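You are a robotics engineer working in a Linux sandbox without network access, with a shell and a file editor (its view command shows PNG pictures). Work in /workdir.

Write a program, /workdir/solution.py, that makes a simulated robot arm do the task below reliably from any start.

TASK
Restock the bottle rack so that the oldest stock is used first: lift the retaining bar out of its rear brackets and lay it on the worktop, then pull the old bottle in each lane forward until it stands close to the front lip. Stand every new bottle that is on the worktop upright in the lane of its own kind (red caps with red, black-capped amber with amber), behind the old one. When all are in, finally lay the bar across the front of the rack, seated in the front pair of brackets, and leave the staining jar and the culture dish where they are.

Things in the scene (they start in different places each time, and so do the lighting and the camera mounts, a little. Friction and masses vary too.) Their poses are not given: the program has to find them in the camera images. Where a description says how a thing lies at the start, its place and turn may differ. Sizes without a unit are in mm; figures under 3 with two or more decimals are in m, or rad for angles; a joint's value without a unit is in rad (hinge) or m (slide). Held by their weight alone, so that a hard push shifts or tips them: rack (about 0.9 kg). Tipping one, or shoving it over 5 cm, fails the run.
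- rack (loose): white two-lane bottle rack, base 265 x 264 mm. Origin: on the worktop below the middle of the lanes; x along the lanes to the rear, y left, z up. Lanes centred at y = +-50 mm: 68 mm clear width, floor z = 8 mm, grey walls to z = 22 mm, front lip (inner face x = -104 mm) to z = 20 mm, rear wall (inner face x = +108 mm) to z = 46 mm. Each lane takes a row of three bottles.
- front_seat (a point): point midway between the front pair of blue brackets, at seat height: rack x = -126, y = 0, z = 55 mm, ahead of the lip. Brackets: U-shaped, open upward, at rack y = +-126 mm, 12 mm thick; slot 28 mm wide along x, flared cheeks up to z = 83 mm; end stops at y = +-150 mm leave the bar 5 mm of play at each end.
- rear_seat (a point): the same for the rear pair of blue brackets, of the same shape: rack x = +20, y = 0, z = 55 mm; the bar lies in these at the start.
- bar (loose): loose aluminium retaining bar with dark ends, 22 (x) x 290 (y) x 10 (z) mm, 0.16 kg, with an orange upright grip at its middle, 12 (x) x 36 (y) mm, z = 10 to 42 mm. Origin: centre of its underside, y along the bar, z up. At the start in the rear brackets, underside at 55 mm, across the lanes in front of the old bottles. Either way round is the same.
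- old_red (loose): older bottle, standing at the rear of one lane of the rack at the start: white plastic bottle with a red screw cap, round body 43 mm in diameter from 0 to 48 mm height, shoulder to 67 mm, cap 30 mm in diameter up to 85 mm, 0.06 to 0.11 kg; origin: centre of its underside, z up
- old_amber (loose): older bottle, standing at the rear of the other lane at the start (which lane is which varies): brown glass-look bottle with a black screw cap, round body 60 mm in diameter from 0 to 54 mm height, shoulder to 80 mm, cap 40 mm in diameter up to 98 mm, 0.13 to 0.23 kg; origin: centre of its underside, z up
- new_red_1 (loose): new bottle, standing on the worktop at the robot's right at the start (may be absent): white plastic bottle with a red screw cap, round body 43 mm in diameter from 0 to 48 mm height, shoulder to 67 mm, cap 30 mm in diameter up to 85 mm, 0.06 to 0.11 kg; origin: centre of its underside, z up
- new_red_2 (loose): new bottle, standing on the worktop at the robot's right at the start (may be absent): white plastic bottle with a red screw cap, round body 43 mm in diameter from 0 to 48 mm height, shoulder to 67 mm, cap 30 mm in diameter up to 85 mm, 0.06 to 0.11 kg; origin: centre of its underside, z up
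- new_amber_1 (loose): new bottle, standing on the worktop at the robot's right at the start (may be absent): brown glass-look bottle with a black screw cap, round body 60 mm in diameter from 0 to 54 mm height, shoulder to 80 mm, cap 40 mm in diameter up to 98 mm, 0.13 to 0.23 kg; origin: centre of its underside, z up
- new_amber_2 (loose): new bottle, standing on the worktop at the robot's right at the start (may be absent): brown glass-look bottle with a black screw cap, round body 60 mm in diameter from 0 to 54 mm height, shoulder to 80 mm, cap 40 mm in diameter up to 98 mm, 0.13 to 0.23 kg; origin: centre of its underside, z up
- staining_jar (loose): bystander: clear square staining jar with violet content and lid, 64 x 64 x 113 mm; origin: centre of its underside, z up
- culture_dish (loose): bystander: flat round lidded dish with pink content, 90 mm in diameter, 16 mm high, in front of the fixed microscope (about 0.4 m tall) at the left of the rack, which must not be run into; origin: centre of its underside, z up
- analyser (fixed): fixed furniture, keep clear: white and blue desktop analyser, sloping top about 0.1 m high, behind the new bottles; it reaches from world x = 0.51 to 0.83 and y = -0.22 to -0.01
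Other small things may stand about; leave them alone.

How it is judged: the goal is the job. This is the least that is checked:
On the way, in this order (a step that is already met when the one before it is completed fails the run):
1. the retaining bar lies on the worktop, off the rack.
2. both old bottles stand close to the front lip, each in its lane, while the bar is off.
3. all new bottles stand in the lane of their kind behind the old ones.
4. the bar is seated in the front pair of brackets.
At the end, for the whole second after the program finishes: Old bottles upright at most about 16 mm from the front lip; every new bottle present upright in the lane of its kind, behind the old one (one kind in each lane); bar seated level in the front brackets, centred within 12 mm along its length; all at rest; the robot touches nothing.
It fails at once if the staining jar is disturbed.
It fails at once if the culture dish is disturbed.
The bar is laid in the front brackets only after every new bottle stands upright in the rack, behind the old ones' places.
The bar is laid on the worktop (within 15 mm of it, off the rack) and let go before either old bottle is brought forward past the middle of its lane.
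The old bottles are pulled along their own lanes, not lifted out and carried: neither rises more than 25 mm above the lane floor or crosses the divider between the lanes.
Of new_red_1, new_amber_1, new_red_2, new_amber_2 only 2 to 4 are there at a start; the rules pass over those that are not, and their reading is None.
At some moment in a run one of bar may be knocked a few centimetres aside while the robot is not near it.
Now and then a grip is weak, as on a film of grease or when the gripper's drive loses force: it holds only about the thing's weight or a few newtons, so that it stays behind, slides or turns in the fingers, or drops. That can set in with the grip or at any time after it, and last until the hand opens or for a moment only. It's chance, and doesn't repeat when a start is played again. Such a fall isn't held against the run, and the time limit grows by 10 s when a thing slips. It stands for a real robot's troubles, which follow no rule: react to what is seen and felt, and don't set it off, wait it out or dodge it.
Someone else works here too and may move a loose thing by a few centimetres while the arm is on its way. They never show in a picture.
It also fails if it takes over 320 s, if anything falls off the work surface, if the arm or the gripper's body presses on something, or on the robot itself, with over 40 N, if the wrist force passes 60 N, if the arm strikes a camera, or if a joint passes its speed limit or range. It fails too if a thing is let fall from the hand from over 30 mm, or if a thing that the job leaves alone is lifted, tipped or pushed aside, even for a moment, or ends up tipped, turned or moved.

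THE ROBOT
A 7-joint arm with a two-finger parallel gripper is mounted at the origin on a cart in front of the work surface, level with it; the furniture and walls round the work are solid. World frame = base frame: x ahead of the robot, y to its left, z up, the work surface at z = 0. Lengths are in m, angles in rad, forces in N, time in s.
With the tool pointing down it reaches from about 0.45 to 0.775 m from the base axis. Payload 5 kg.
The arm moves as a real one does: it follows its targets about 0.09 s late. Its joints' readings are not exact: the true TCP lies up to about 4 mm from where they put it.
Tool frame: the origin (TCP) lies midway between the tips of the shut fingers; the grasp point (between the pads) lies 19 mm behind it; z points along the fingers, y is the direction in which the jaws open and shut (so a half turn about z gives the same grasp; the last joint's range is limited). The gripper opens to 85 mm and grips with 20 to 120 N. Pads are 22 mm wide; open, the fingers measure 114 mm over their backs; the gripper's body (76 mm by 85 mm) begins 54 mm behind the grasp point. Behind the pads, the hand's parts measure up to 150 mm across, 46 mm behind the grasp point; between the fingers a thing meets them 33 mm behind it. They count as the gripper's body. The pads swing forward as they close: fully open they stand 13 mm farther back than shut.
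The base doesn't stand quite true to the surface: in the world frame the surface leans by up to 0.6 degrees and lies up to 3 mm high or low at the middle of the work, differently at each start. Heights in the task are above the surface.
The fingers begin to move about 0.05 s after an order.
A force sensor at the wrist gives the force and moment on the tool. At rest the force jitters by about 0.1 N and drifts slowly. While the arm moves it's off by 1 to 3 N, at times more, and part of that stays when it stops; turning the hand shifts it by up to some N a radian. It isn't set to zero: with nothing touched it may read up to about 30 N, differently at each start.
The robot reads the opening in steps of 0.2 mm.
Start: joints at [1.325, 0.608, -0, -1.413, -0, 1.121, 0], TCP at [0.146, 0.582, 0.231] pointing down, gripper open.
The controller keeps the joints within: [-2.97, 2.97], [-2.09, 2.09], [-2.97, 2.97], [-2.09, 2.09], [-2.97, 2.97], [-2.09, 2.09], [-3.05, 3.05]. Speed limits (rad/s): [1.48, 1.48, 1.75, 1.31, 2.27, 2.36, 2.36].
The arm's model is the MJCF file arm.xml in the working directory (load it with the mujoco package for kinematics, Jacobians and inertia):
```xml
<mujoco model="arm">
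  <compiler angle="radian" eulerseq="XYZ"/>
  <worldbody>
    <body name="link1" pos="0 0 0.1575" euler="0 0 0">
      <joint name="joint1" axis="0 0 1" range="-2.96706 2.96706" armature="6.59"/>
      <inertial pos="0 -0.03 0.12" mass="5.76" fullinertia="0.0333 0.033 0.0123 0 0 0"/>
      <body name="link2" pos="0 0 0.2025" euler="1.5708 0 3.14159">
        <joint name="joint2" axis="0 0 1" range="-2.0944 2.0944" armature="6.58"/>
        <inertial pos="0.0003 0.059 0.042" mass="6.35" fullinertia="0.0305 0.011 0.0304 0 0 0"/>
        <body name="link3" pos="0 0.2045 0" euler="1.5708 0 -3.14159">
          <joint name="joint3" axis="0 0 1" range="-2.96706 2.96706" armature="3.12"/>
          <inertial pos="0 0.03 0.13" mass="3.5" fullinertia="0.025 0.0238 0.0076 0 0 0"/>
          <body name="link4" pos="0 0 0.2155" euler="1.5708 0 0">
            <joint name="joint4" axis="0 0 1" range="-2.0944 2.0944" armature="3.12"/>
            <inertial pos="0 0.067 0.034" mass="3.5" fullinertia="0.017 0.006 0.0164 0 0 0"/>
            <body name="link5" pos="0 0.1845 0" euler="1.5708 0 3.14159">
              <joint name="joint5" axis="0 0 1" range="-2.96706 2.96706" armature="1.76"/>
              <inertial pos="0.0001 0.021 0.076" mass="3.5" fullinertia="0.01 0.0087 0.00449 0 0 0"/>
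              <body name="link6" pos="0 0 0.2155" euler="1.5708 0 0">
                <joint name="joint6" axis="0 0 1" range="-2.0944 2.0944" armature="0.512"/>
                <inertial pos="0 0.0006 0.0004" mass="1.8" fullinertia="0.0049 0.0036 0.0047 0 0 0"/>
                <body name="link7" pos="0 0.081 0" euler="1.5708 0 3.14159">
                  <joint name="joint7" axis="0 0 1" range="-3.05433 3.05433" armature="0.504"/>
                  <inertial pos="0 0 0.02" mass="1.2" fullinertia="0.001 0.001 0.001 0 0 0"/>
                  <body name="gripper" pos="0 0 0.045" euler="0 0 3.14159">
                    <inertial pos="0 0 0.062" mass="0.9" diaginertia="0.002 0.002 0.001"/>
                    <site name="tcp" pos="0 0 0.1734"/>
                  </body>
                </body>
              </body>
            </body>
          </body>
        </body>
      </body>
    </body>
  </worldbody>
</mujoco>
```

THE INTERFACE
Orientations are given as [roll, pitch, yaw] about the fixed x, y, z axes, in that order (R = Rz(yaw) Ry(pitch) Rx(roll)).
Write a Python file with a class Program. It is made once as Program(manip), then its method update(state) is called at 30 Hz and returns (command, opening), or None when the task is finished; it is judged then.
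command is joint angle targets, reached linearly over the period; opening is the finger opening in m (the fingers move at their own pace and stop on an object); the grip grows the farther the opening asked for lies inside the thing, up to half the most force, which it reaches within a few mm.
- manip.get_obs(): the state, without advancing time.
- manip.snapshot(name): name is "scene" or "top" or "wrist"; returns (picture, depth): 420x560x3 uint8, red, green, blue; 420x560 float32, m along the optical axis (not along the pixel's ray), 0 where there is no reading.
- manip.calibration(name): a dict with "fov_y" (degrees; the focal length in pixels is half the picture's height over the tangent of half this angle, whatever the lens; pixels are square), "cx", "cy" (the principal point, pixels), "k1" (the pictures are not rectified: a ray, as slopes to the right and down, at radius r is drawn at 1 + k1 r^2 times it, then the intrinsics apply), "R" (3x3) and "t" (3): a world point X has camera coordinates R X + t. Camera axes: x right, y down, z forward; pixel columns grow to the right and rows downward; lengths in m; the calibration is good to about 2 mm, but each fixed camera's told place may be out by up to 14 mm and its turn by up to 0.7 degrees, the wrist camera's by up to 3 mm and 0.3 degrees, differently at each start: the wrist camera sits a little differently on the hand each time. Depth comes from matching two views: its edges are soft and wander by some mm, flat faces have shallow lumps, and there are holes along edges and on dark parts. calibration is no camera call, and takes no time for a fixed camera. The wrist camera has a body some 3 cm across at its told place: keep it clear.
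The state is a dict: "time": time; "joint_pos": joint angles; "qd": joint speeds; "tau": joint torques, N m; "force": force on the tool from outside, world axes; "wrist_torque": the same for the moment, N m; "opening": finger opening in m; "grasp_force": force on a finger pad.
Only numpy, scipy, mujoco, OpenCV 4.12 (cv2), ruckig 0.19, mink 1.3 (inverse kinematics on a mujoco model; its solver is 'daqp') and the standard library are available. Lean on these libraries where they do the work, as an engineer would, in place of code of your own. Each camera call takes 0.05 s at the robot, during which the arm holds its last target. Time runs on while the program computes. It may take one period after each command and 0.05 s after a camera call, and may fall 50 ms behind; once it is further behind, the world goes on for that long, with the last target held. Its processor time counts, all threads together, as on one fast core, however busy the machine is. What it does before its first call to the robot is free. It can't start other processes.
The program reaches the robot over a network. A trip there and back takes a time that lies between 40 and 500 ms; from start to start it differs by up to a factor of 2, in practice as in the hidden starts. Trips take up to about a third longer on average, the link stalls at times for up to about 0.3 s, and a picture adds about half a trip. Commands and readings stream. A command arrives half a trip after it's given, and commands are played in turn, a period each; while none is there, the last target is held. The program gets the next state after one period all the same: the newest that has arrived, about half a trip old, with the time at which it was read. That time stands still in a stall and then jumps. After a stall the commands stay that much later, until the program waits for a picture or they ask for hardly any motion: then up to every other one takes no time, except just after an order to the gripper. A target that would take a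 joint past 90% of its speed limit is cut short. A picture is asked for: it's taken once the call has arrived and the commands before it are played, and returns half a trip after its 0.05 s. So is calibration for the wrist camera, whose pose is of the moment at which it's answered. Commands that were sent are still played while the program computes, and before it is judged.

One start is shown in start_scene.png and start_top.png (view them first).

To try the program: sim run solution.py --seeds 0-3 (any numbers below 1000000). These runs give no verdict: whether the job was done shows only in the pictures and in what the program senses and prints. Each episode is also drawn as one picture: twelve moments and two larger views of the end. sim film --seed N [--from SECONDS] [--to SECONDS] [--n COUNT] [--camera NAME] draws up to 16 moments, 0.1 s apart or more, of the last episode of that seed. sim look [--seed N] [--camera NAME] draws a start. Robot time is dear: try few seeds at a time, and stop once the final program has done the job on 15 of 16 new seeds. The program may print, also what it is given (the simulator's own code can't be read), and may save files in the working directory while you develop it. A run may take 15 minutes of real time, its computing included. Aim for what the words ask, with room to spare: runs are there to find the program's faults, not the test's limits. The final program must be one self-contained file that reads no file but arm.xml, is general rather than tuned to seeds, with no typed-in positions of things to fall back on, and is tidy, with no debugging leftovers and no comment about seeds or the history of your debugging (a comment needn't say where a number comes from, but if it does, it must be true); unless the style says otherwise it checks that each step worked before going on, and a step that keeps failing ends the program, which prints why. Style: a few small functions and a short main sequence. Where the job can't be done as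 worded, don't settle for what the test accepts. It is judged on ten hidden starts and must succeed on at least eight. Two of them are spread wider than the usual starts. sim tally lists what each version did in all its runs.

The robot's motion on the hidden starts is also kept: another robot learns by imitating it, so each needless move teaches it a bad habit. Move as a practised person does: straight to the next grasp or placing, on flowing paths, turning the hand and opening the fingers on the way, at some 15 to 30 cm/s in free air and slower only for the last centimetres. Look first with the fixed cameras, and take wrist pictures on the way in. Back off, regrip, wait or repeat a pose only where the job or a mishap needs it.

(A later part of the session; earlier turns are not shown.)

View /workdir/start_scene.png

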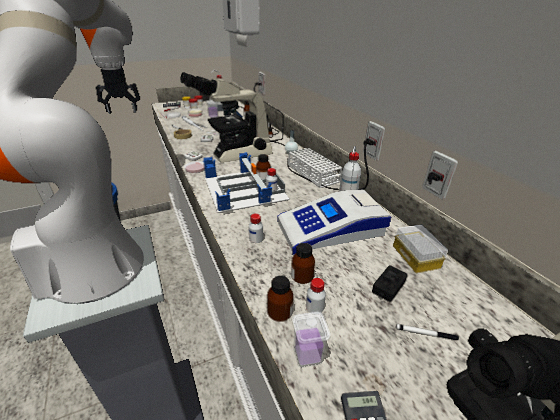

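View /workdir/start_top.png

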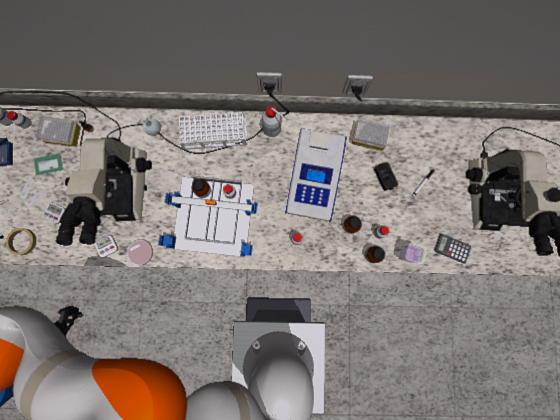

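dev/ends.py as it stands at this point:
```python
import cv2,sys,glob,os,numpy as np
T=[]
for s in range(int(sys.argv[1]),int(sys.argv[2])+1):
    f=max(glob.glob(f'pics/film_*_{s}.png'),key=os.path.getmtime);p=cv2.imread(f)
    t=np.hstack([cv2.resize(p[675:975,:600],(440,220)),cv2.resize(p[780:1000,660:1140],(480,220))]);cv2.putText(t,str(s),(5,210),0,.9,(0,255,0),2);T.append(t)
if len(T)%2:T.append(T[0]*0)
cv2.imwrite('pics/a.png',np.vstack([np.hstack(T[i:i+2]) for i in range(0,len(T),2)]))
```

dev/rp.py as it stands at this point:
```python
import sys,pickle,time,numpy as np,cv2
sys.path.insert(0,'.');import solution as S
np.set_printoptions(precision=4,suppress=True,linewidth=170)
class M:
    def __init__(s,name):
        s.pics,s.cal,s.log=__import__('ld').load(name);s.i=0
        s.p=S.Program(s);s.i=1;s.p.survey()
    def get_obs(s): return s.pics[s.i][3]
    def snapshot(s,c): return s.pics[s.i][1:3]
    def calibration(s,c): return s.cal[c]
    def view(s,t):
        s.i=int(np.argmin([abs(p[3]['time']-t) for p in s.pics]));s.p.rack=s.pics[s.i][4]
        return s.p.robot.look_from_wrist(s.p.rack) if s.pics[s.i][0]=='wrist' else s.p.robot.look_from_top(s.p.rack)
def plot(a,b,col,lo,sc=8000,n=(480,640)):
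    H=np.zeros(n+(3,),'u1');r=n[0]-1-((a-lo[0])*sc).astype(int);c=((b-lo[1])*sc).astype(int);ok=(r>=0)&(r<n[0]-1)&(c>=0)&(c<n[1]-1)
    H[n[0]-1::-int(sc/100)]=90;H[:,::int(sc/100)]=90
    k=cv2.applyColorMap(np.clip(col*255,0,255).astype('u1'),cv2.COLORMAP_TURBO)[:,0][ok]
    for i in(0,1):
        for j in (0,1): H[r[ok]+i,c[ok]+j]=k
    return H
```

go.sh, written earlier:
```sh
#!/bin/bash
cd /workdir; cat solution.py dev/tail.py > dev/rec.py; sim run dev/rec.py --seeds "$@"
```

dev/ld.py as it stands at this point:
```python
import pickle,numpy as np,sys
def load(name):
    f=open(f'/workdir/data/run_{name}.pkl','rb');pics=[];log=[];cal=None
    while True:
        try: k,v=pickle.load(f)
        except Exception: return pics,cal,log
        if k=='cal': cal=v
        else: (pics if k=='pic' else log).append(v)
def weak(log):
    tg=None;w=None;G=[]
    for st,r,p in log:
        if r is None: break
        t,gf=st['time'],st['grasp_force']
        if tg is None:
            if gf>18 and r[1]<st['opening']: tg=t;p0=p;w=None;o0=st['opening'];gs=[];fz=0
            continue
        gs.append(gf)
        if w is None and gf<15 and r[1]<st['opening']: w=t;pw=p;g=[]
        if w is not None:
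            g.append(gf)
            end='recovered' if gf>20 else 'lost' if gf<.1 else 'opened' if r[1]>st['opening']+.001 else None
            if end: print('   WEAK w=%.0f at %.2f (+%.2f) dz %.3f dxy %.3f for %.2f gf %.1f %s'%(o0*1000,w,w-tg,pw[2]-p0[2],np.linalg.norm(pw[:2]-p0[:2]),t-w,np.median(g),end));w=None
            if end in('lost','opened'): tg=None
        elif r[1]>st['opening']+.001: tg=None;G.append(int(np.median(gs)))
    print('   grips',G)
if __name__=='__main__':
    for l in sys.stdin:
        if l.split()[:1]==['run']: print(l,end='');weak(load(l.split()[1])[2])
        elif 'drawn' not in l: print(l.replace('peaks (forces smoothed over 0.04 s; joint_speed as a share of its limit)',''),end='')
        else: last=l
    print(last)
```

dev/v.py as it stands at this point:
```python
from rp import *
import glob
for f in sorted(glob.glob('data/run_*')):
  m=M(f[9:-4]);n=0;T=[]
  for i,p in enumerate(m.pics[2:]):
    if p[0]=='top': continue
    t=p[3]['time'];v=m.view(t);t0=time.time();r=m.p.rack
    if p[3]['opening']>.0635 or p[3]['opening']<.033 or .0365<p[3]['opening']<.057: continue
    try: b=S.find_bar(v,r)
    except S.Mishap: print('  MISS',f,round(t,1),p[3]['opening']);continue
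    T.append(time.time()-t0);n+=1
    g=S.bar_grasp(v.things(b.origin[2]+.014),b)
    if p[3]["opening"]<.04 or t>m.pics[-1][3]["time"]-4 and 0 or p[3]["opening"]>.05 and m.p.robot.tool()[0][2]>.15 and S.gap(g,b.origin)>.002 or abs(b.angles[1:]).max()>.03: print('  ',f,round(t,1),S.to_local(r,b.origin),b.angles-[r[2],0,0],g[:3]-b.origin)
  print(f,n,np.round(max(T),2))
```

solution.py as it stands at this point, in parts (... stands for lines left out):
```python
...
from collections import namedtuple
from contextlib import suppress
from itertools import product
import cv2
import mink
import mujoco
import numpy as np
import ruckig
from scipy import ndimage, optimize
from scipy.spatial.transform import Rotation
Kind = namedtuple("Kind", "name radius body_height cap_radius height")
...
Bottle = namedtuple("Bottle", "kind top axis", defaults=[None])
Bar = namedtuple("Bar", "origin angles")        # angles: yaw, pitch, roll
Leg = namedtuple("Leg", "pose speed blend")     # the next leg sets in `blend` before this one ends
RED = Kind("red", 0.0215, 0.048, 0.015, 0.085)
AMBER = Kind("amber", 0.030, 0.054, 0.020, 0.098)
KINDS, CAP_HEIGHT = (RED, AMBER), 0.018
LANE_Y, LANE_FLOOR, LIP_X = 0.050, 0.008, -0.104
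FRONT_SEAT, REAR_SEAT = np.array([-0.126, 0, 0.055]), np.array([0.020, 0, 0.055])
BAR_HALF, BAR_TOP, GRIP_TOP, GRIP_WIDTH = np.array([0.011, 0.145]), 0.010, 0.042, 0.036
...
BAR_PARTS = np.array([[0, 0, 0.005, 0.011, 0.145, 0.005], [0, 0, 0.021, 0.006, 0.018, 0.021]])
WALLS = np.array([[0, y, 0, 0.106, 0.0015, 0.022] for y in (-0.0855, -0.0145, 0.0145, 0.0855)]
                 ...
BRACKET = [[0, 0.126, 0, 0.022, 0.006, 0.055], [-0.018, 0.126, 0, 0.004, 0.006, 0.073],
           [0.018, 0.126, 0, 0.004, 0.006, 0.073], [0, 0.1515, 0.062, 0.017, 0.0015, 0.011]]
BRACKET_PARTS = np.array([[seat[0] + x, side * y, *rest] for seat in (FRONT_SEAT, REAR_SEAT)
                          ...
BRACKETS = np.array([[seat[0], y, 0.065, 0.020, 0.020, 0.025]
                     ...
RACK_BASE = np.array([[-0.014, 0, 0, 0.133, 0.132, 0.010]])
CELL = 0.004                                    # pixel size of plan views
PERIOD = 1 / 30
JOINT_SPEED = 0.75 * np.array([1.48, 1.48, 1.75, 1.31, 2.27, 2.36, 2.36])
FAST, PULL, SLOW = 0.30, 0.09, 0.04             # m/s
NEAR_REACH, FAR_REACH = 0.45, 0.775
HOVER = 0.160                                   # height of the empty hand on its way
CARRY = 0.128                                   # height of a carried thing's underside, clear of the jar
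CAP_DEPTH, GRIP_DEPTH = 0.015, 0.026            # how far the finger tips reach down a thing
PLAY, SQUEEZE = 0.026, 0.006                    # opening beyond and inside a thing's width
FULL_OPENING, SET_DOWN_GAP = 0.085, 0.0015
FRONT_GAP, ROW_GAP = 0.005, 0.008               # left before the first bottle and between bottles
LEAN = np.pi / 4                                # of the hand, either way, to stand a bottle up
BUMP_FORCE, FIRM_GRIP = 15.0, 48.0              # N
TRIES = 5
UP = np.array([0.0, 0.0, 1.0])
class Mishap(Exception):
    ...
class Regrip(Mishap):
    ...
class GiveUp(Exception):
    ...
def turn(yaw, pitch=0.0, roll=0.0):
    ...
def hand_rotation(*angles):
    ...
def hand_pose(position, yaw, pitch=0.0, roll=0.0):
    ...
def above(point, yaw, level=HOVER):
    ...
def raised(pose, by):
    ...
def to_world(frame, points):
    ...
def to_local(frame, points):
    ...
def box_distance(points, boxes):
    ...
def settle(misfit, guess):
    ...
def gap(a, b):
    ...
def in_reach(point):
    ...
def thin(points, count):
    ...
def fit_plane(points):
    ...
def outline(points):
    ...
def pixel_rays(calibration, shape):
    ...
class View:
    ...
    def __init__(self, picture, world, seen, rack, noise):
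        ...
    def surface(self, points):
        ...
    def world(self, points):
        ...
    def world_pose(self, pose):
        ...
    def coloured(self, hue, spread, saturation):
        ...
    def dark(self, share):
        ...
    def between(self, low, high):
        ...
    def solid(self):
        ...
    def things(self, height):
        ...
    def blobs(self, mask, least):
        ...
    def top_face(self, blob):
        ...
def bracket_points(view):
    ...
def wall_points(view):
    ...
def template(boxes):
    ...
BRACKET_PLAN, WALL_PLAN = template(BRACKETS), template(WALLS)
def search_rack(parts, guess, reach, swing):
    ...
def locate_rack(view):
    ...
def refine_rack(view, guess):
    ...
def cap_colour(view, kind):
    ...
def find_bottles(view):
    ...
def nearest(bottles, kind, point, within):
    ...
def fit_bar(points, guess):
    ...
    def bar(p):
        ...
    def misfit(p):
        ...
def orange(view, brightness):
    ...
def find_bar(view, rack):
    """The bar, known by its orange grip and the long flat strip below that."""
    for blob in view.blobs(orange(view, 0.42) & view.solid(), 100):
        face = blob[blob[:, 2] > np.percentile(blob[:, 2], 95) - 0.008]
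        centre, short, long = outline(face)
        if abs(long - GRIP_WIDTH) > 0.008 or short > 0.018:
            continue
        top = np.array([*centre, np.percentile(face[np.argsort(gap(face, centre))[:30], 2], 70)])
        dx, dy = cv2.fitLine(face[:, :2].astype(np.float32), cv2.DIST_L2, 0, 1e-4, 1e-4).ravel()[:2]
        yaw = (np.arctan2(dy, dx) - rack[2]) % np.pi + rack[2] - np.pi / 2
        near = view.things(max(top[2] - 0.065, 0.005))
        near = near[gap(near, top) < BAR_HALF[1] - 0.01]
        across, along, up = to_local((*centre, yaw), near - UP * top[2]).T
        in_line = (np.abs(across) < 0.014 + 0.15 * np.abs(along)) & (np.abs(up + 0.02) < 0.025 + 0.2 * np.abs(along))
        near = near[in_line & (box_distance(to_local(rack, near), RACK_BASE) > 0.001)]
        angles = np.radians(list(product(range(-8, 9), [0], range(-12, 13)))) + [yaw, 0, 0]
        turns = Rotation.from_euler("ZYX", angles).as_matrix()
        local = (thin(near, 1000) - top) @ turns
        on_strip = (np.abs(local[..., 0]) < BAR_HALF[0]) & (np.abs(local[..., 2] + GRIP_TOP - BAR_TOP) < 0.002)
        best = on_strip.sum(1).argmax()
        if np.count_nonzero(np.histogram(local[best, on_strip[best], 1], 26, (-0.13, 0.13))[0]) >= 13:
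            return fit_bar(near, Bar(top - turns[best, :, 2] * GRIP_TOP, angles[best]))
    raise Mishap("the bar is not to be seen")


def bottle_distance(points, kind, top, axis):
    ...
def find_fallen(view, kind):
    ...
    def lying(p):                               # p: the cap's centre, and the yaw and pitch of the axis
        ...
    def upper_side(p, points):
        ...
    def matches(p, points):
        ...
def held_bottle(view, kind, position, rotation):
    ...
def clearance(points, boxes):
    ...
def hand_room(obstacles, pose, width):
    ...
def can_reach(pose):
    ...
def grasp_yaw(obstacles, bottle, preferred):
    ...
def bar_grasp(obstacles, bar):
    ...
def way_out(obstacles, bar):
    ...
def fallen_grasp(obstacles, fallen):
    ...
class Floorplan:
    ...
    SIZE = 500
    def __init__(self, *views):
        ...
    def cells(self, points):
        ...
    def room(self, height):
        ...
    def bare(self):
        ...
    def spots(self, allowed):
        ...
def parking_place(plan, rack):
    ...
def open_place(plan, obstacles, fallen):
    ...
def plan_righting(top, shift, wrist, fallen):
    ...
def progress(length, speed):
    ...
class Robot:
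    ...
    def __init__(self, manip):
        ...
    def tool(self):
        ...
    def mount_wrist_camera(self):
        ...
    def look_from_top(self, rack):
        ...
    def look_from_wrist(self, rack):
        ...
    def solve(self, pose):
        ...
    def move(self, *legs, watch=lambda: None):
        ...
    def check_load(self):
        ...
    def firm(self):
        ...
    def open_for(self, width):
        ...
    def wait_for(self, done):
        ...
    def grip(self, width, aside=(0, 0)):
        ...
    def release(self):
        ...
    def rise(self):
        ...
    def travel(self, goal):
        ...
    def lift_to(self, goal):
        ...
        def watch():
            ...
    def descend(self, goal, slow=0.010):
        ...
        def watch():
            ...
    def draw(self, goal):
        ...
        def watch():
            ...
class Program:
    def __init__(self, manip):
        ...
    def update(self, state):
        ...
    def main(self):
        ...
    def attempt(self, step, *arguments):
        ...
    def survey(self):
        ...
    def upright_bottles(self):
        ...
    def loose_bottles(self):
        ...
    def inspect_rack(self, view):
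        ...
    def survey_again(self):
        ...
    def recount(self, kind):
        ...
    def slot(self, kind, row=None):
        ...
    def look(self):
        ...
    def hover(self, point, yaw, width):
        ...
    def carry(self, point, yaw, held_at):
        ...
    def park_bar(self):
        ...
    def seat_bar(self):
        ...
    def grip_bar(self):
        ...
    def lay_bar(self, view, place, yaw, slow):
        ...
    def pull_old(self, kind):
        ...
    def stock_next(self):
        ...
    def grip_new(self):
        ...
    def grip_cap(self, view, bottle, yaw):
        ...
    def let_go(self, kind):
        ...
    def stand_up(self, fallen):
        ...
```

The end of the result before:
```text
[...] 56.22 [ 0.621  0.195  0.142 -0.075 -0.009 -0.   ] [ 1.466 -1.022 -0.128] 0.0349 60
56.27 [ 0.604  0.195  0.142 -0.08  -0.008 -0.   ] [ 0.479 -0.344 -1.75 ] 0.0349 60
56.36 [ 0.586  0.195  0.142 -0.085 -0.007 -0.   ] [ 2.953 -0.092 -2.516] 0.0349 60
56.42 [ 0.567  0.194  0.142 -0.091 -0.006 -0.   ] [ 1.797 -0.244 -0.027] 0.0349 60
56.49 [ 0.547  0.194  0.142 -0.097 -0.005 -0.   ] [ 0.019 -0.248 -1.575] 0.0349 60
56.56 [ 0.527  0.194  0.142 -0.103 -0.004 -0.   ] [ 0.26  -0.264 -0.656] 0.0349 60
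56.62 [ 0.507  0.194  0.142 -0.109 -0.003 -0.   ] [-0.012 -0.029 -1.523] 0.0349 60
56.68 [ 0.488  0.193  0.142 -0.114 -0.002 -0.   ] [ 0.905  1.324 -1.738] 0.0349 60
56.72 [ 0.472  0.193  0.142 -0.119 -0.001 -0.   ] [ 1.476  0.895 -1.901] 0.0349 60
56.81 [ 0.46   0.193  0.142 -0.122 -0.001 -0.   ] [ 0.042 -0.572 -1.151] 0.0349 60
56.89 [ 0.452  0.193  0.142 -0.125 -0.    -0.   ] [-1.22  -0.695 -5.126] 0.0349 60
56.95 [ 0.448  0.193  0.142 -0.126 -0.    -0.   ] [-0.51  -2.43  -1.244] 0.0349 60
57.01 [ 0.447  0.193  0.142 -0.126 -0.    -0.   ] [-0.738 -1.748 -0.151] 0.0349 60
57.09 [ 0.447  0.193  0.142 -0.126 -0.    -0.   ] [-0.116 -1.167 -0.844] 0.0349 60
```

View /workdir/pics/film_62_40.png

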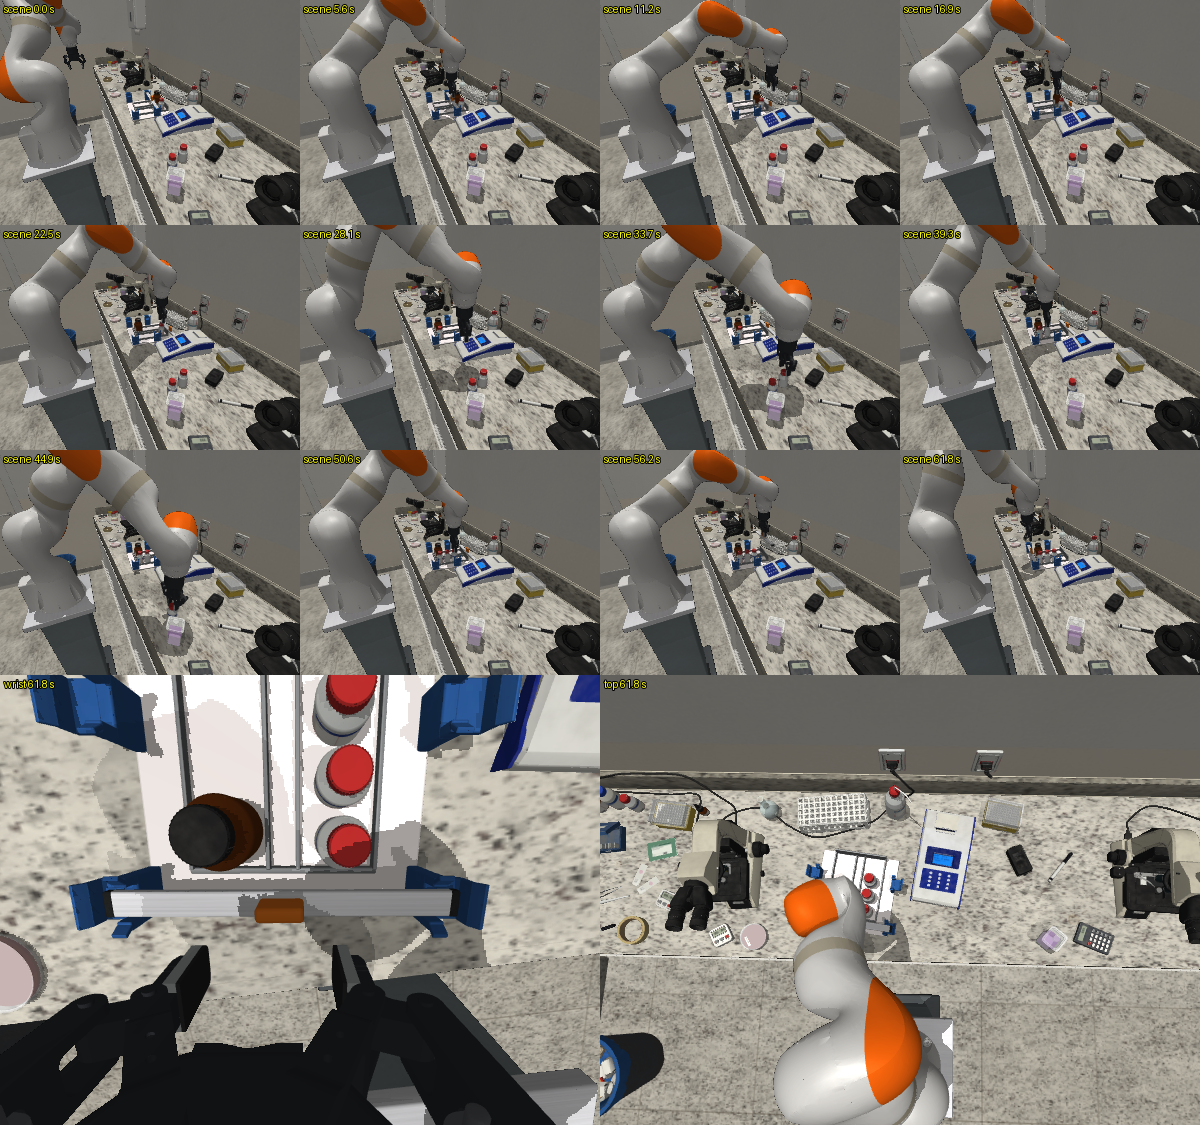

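```bash
cd /workdir && cat > dev/park.py <<'E'

parking_place=lambda plan,rack: np.array([0.4415,-0.1465,0.223])
_w=way_out
def way_out(o,b):
    r=_w(o,b);print('way_out',r,b);return r
E
X=dev/park.py dev/go.sh 40; X=dev/drop.py dev/go.sh 46-48; python dev/ends.py 46 48; cp pics/a.png pics/b.png;  python dev/ends.py 40 40; python -c "
import cv2,numpy as np;cv2.imwrite('pics/a.png',np.vstack([cv2.imread('pics/a.png'),cv2.imread('pics/b.png')]))"
```

View /workdir/pics/a.png

```text
seed 40: ran (57.26 s, 0.97 s of it while the program computed)
  : {'wrist_N': 14.6, 'joint_speed': 0.62}; upsets: ['bar knocked at 30.7 s']
  printed:
    run 2522
   grips [59, 60, 59, 59, 59, 59]
    way_out [-0.03057356  0.00944656] Bar(origin=array([ 4.51997919e-01, -8.44149273e-02, -8.87653993e-05]), angles=array([ 0.22393108, -0.00542154,  0.00059956]))
    The rack is restocked.
1 run
seed 40 drawn, picture: /workdir/pics/film_64_40.png

seed 46: ran (78.35 s, 1.74 s of it while the program computed)
  : {'wrist_N': 21.15, 'joint_speed': 0.8}; upsets: ['bar knocked at 26.0 s']
  printed:
    run 16156
   WEAK w=29 at 29.12 (+2.20) dz 0.128 dxy 0.219 for 0.00 gf 0.0 lost
   WEAK w=35 at 66.53 (+0.30) dz 0.005 dxy 0.003 for 0.03 gf 5.6 opened
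   grips [59, 60, 59, 60, 59, 59, 59]
    DROP 28.7417 [0.48218531 0.09807804 0.19806923 0.0439149  0.         0.        ]
    29.6 s, stock_next: the load slipped out of the fingers.
    66.9 s, seat_bar: the grip went weak.
    The rack is restocked.
seed 47: ran (158.66 s, 2.91 s of it while the program computed)
  : {'wrist_N': 21.3, 'joint_speed': 0.76}; upsets: ['bar knocked at 41.2 s']
  printed:
    run 44235
   WEAK w=29 at 41.09 (+2.55) dz 0.128 dxy 0.366 for 0.00 gf 0.0 lost
   WEAK w=29 at 70.49 (+0.29) dz 0.005 dxy 0.000 for 0.03 gf 10.2 opened
   grips [59, 59, 59, 57, 60, 59, 60, 59, 59, 60, 60, 59, 60, 59, 59]
    27.6 s, stock_next: the grip went weak.
    DROP 40.6917 [ 0.51436066  0.13503014  0.19468913 -0.11427014  0.          0.        ]
    41.8 s, stock_next: the load slipped out of the fingers.
    70.8 s, stock_next: the grip went weak.
    The rack is restocked.
seed 48: ran (105.27 s, 2.42 s of it while the program computed)
  : {'wrist_N': 20.71, 'joint_speed': 0.79}; upsets: ['new_red_1 was moved 16 mm at 24.2 s']
  printed:
    run 12578
   WEAK w=29 at 31.73 (+1.30) dz 0.128 dxy 0.017 for 0.00 gf 0.0 lost
   grips [59, 60, 58, 59, 59, 59, 59, 60, 59, 59, 59]
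    20.6 s, pull_old: the grip went weak.
    DROP 31.5083 [ 0.46246154  0.02717974  0.18240697 -0.98558581  0.          0.        ]
    32.1 s, stock_next: the load slipped out of the fingers.
    The rack is restocked.
3 run
seed 48 drawn, picture: /workdir/pics/film_67_48.png
```

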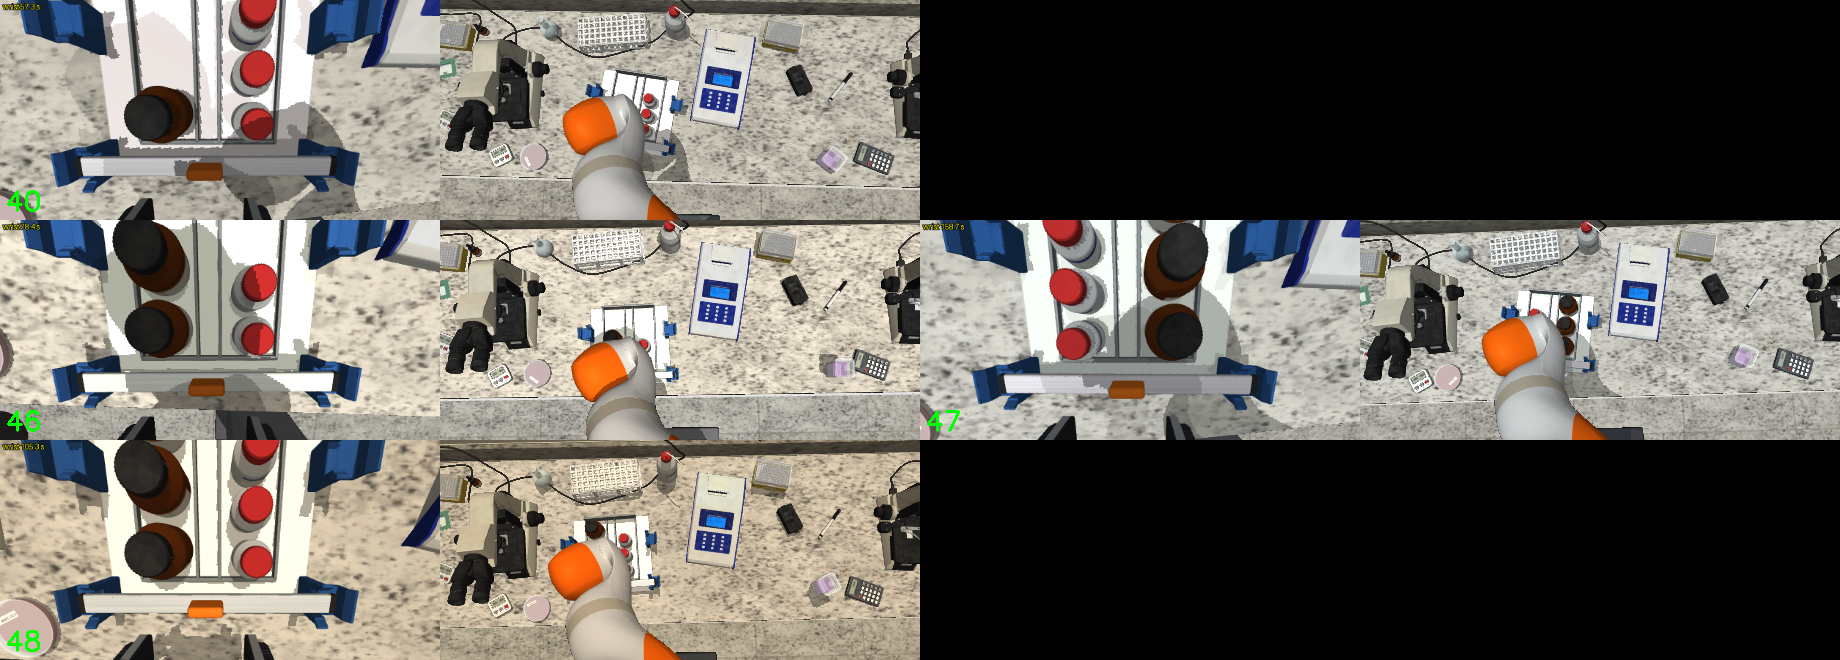

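```bash
cd /workdir && (python -m pyflakes solution.py 2>&1 | head -3); grep -n -i "seed\|debug\|pickle\|open(" solution.py; wc -l solution.py; md5sum solution.py; sim run solution.py --seeds 100-115 | tee dev/final.txt | sed 's/peaks (forces smoothed over 0.04 s; joint_speed as a share of its limit)//' | grep -v drawn; python dev/ends.py 100 115
```

View /workdir/pics/a.png

```text
986 solution.py
121ba3006dcecfb5678099125b64a1d6  solution.py
seed 100: ran (77.88 s, 1.5 s of it while the program computed)
  : {'wrist_N': 21.64, 'joint_speed': 0.79}; upsets: ['bar knocked at 18.2 s']
  printed:
    13.6 s, pull_old: the grip went weak.
    The rack is restocked.
seed 101: ran (64.71 s, 1.28 s of it while the program computed)
  : {'wrist_N': 18.99, 'joint_speed': 0.77}; upsets: ['bar knocked at 29.1 s']
  printed:
    6.1 s, park_bar: the grip went weak.
    The rack is restocked.
seed 102: ran (53.77 s, 1.31 s of it while the program computed)
  : {'wrist_N': 17.98, 'joint_speed': 0.79}; upsets: ['new_red_2 was moved 26 mm at 33.6 s']
  printed:
    The rack is restocked.
seed 103: ran (52.23 s, 1.28 s of it while the program computed)
  : {'wrist_N': 15.62, 'joint_speed': 0.78}; upsets: ['new_red_2 was moved 18 mm at 22.8 s', 'bar knocked at 31.8 s']
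  printed:
    The rack is restocked.
seed 104: ran (68.55 s, 1.9 s of it while the program computed)
  : {'wrist_N': 20.12, 'joint_speed': 0.71}; upsets: ['bar knocked at 26.9 s']
  printed:
    58.0 s, seat_bar: the grip went weak.
    The rack is restocked.
seed 105: ran (54.83 s, 1.96 s of it while the program computed)
  : {'wrist_N': 16.06, 'joint_speed': 0.77}; upsets: ['new_amber_1 was moved 29 mm at 25.8 s', 'bar knocked at 42.7 s']
  printed:
    The rack is restocked.
seed 106: ran (22.2 s, 0.87 s of it while the program computed)
  : {'wrist_N': 5.07, 'joint_speed': 0.49}
  printed:
    3.7 s, park_bar: the bar is not to be seen.
    7.8 s, park_bar: the bar is not to be seen.
    11.4 s, park_bar: the bar is not to be seen.
    15.1 s, park_bar: the bar is not to be seen.
    18.8 s, park_bar: the bar is not to be seen.
    Stopped: park_bar failed 5 times.
seed 107: ran (69.58 s, 1.09 s of it while the program computed)
  : {'wrist_N': 17.06, 'joint_speed': 0.79}; upsets: ['bar knocked at 20.1 s']
  printed:
    36.4 s, stock_next: the grip went weak.
    49.8 s, stock_next: the grip went weak.
    The rack is restocked.
seed 108: ran (72.08 s, 1.9 s of it while the program computed)
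  : {'wrist_N': 23.22, 'joint_speed': 0.77}; upsets: ['bar knocked at 32.3 s', 'new_red_1 was moved 27 mm at 34.3 s']
  printed:
    7.0 s, park_bar: the grip went weak.
    16.7 s, pull_old: the red bottle is not to be seen.
    The rack is restocked.
seed 109: ran (62.33 s, 1.88 s of it while the program computed)
  : {'wrist_N': 16.16, 'joint_speed': 0.77}
  printed:
    The rack is restocked.
seed 110: ran (64.9 s, 1.26 s of it while the program computed)
  : {'wrist_N': 20.23, 'joint_speed': 0.76}; upsets: ['bar knocked at 36.9 s']
  printed:
    19.4 s, pull_old: the grip went weak.
    The rack is restocked.
seed 111: ran (51.36 s, 1.36 s of it while the program computed)
  : {'wrist_N': 18.1, 'joint_speed': 0.79}; upsets: ['bar knocked at 22.0 s']
  printed:
    The rack is restocked.
seed 112: ran (49.88 s, 0.92 s of it while the program computed)
  : {'wrist_N': 21.0, 'joint_speed': 0.77}; upsets: ['bar knocked at 29.8 s']
  printed:
    The rack is restocked.
seed 113: ran (79.13 s, 1.29 s of it while the program computed)
  : {'wrist_N': 18.08, 'joint_speed': 0.77}
  printed:
    6.5 s, park_bar: the grip went weak.
    18.2 s, pull_old: the grip went weak.
    The rack is restocked.
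seed 114: ran (61.16 s, 1.12 s of it while the program computed)
  : {'wrist_N': 14.63, 'joint_speed': 0.77}; upsets: ['bar knocked at 46.5 s']
  printed:
    The rack is restocked.
seed 115: ran (74.43 s, 1.26 s of it while the program computed)
  : {'wrist_N': 18.0, 'joint_speed': 0.78}; upsets: ['bar knocked at 10.8 s']
  printed:
    63.8 s, seat_bar: the grip went weak.
    The rack is restocked.
16 run
```

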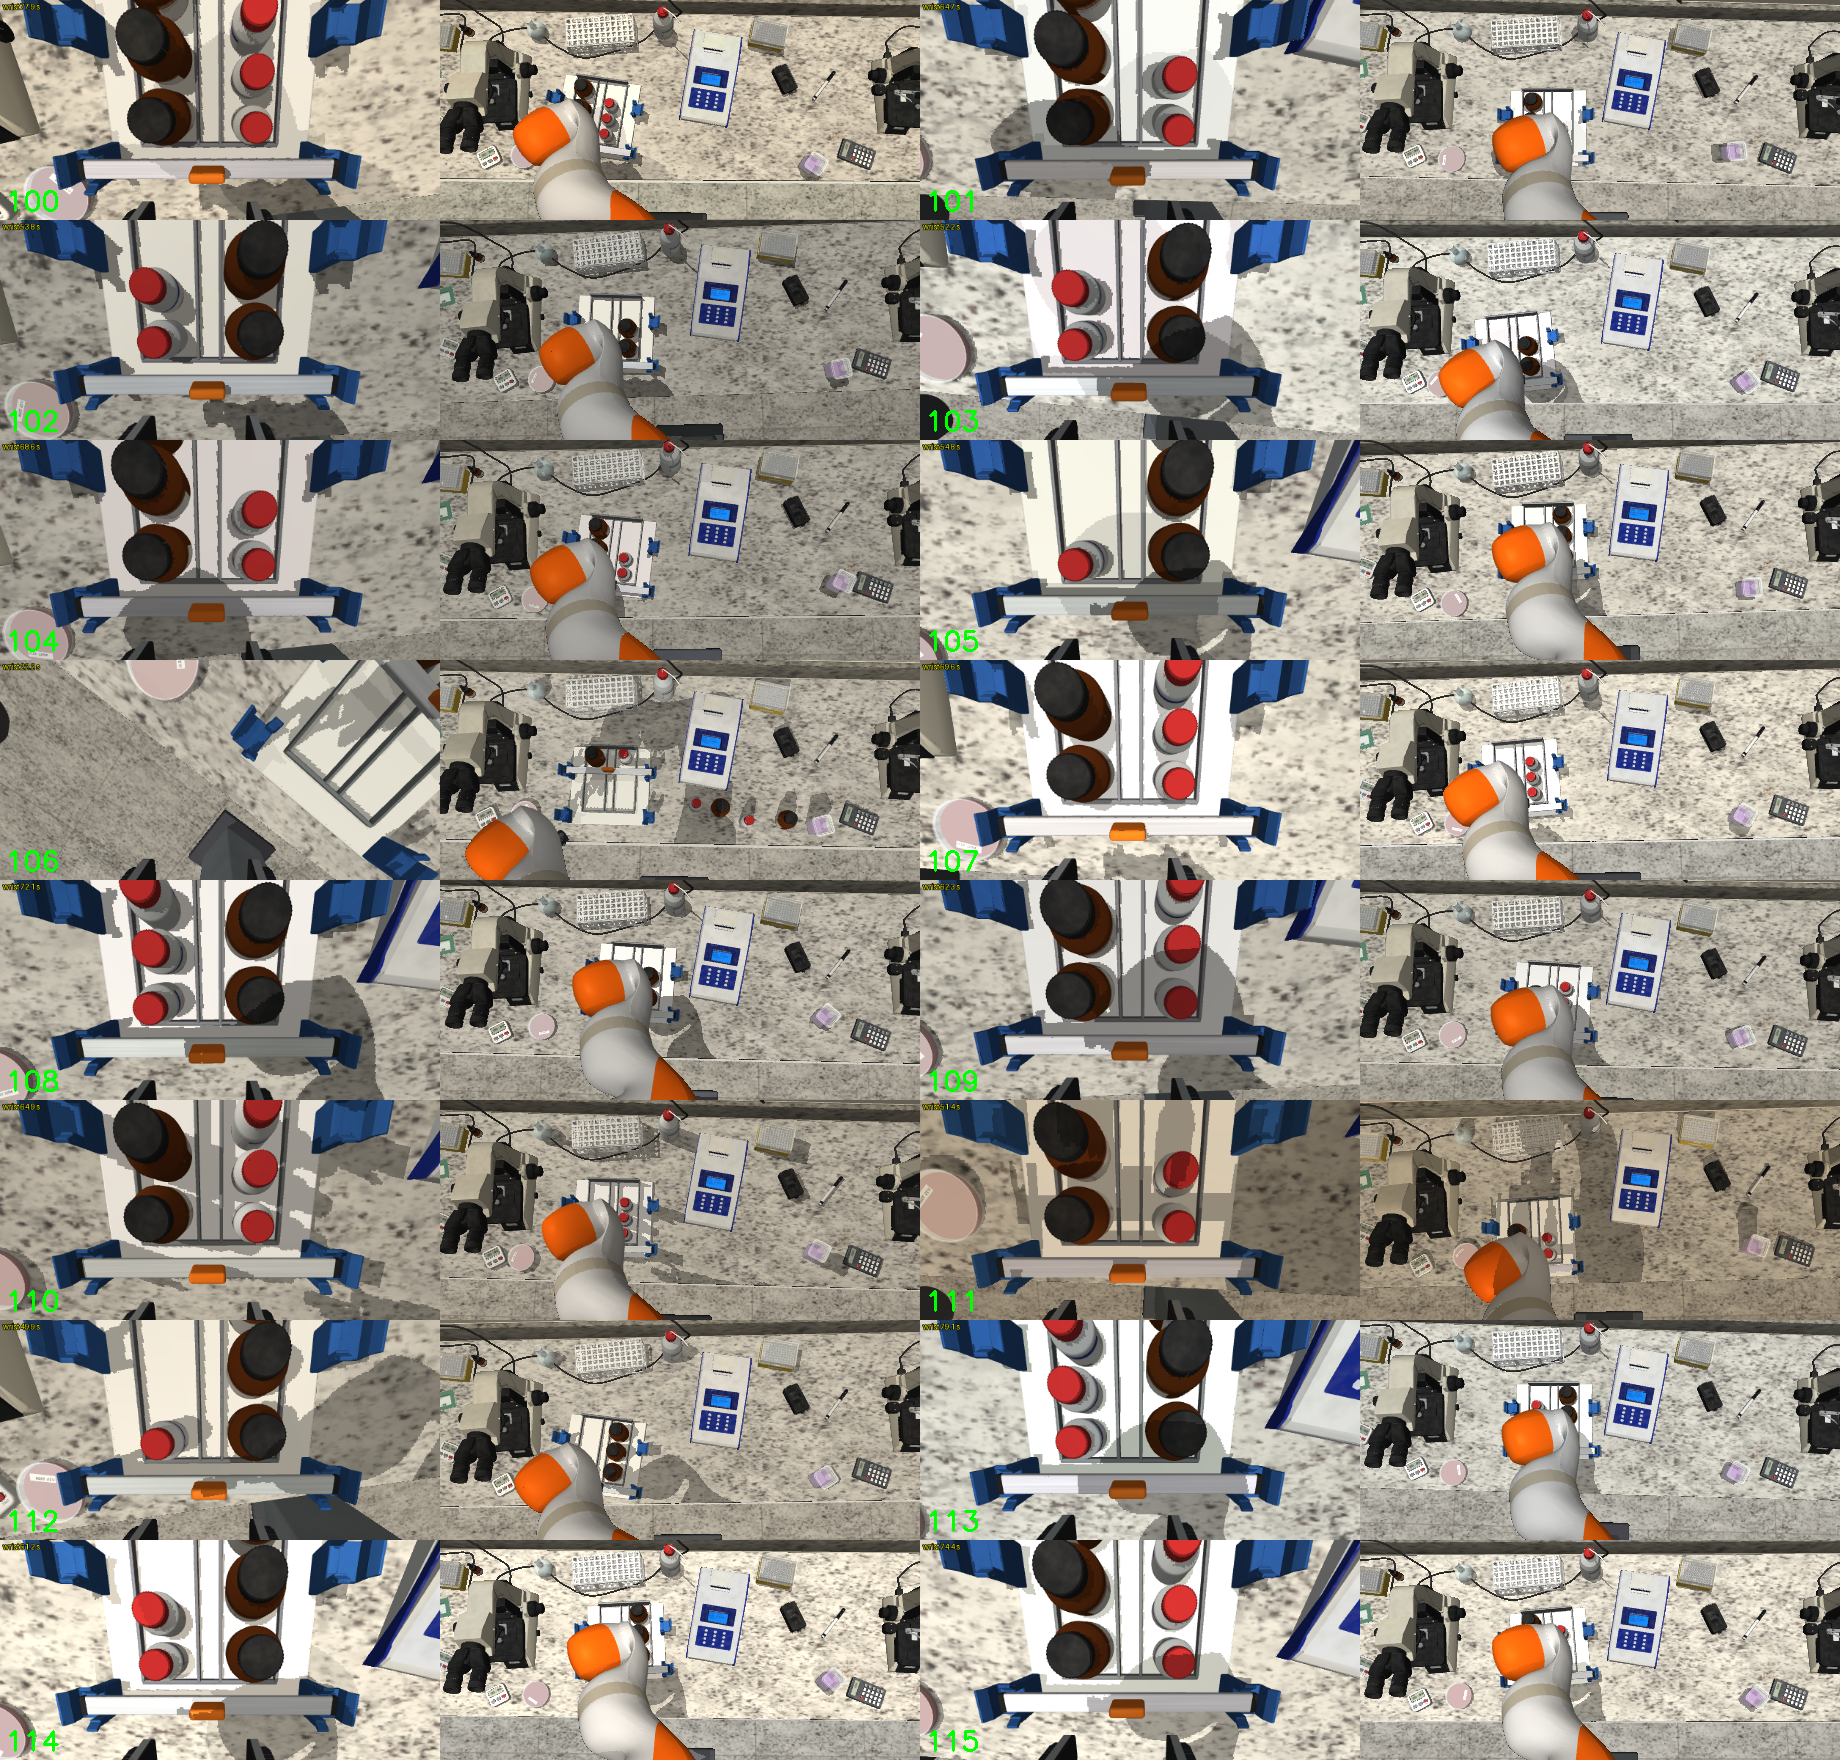

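```bash
cd /workdir && sim film --seed 106 --from 3.4 --to 3.6 --n 1 --camera wrist; sim film --seed 108 --from 14 --to 22 --n 12 --camera wrist; sim tally | tail -15
```

```text
picture: /workdir/pics/part_2_106.png
picture: /workdir/pics/part_3_108.png
versions 1-1: 8 runs
version 2, dev/ex1.py: 2 runs, on seeds 1-2; peak wrist force 4 N, highest fall 0 mm, largest shift of a thing to be left alone 0 mm
version 3, dev/rec.py: 2 runs, on seeds 2-3; peak wrist force 26 N, highest fall 39 mm, largest shift of a thing to be left alone 0 mm
version 4, dev/rec.py: 8 runs, on seeds 0-7; peak wrist force 64 N, highest fall 1 mm, largest shift of a thing to be left alone 0 mm
version 5, dev/rec.py: 8 runs, on seeds 8-15; peak wrist force 52 N, highest fall 1 mm, largest shift of a thing to be left alone 0 mm
version 6, dev/rec.py: 4 runs, on seeds 20-23; peak wrist force 60 N, highest fall 853 mm, largest shift of a thing to be left alone 15 mm
version 7, dev/rec.py: 6 runs, on seeds 24-29; peak wrist force 77 N, highest fall 93 mm, largest shift of a thing to be left alone 0 mm
version 8, dev/rec.py: 6 runs, on seeds 24-29; peak wrist force 41 N, highest fall 654 mm, largest shift of a thing to be left alone 0 mm
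version 9, dev/rec.py: 16 runs, on seeds 30-45; peak wrist force 34 N, highest fall 862 mm, largest shift of a thing to be left alone 0 mm
version 10, dev/rec.py: 3 runs, on seeds 31,35,40; peak wrist force 21 N, highest fall 2 mm, largest shift of a thing to be left alone 0 mm
version 11, dev/rec.py: 1 runs, on seeds 40; peak wrist force 15 N, highest fall 1 mm, largest shift of a thing to be left alone 0 mm
version 12, dev/rec.py: 3 runs, on seeds 46-48; peak wrist force 21 N, highest fall 84 mm, largest shift of a thing to be left alone 10 mm
version 13, solution.py as it stands: 16 runs, on seeds 100-115; peak wrist force 23 N, highest fall 1 mm, largest shift of a thing to be left alone 0 mm
```

View /workdir/pics/part_2_106.png

View /workdir/pics/part_3_108.png

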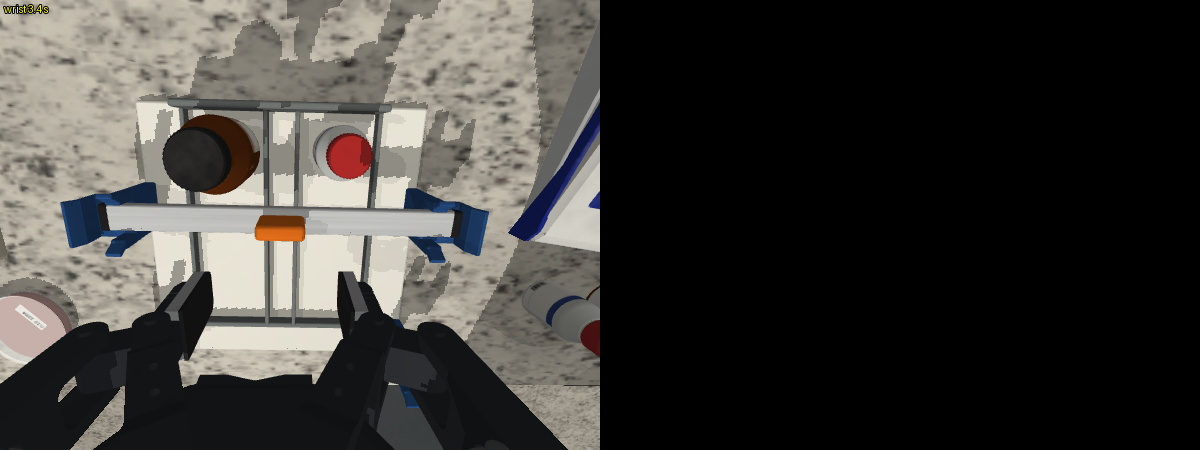

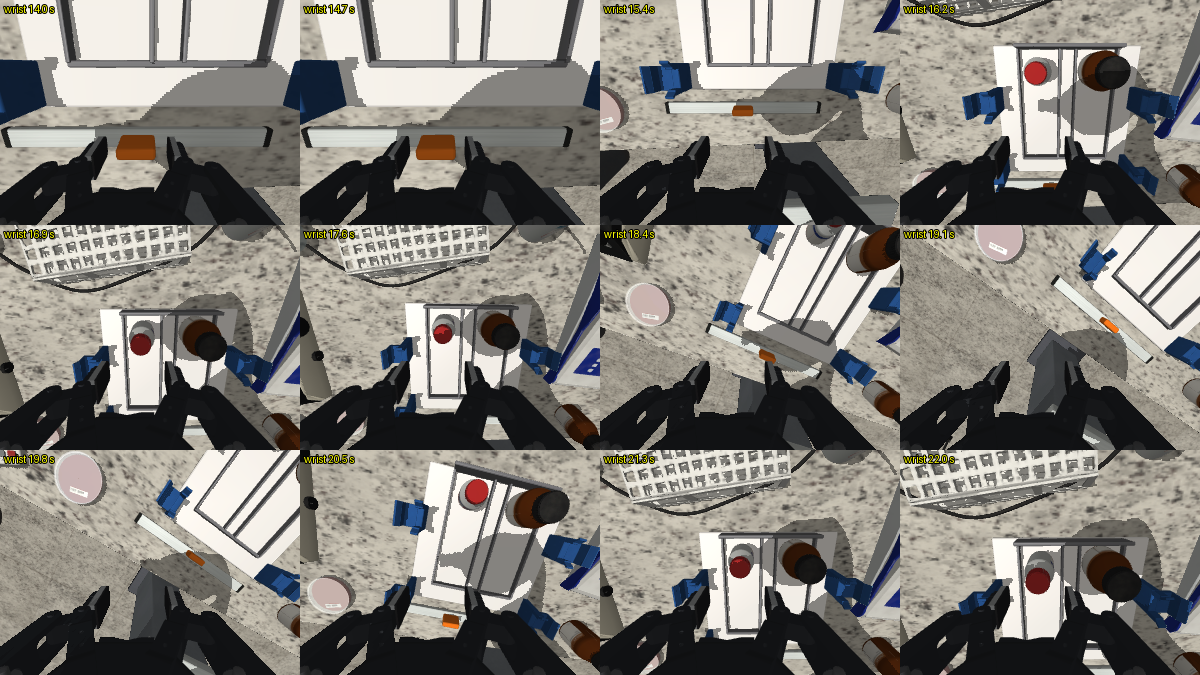

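```bash
cd /workdir && cat > dev/t4.py <<'E'
import sys,glob,inspect;sys.path[:0]=['.','dev'];from rp import *
src=inspect.getsource(S.find_bar).replace("        if abs(long - GRIP_WIDTH)","        print(' blob',len(blob),'short %.1f long %.1f'%(short*1e3,long*1e3),end='')\n        if abs(long - GRIP_WIDTH)").replace("        if np.count_nonzero(np.hist","        print(' bins',np.count_nonzero(np.histogram(local[best,on_strip[best],1],26,(-.13,.13))[0]),'top %.4f'%top[2],end='')\n        if np.count_nonzero(np.hist")
exec(src,S.__dict__)
for f in sorted(glob.glob('data/run_*')):
    m=M(f[9:-4]);v=m.view(m.pics[2][3]['time']);print(f[9:-4],end='')
    try:S.find_bar(v,m.p.rack)
    except S.Mishap as e:print(e,end='')
    print()
p=cv2.imread('pics/part_2_106.png');h=cv2.cvtColor(p,cv2.COLOR_BGR2HSV);print(h[234,280],h[221,280],np.median(h[:90,:600,2]),h[170,245],h[135,235])
E
python dev/t4.py; md5sum solution.py
```

```text
12578 blob 934 short 11.5 long 34.6 bins 26 top 0.0974
16156 blob 552 short 10.5 long 32.9 bins 26 top 0.0972
16267 blob 885 short 10.4 long 34.0 bins 26 top 0.0971
18538 blob 1009 short 13.4 long 33.3 bins 26 top 0.0976
19712 blob 961 short 12.4 long 33.4 bins 26 top 0.0974
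20871 blob 620 short 13.5 long 32.7 bins 26 top 0.0969
21111 blob 974 short 14.5 long 32.2 bins 26 top 0.0975
21804 blob 988 short 13.2 long 33.1 bins 26 top 0.0972
21880 blob 751 short 13.9 long 32.2 bins 26 top 0.0971
24852 blob 896 short 13.5 long 33.5 bins 26 top 0.0974
2522 blob 859 short 10.3 long 34.5 bins 26 top 0.0971
2743 blob 897 short 10.6 long 33.0 bins 26 top 0.0970
3330 blob 945 short 13.2 long 33.7 bins 26 top 0.0971
3496 blob 940 short 13.2 long 33.5 bins 26 top 0.0974
44235 blob 896 short 9.8 long 32.6 bins 26 top 0.0970
5359 blob 757 short 14.4 long 40.0 bins 9 top 0.0822 blob 1027 short 14.3 long 34.7 bins 26 top 0.0973
6052 blob 911 short 12.9 long 34.0 bins 26 top 0.0970
6764 blob 923 short 13.1 long 33.0 bins 26 top 0.0975
759 blob 768 short 10.6 long 32.4 bins 26 top 0.0973
[ 13 227 218] [ 13 229  99] 165.0 [ 11 222  62] [ 11 226  53]
121ba3006dcecfb5678099125b64a1d6  solution.py
```

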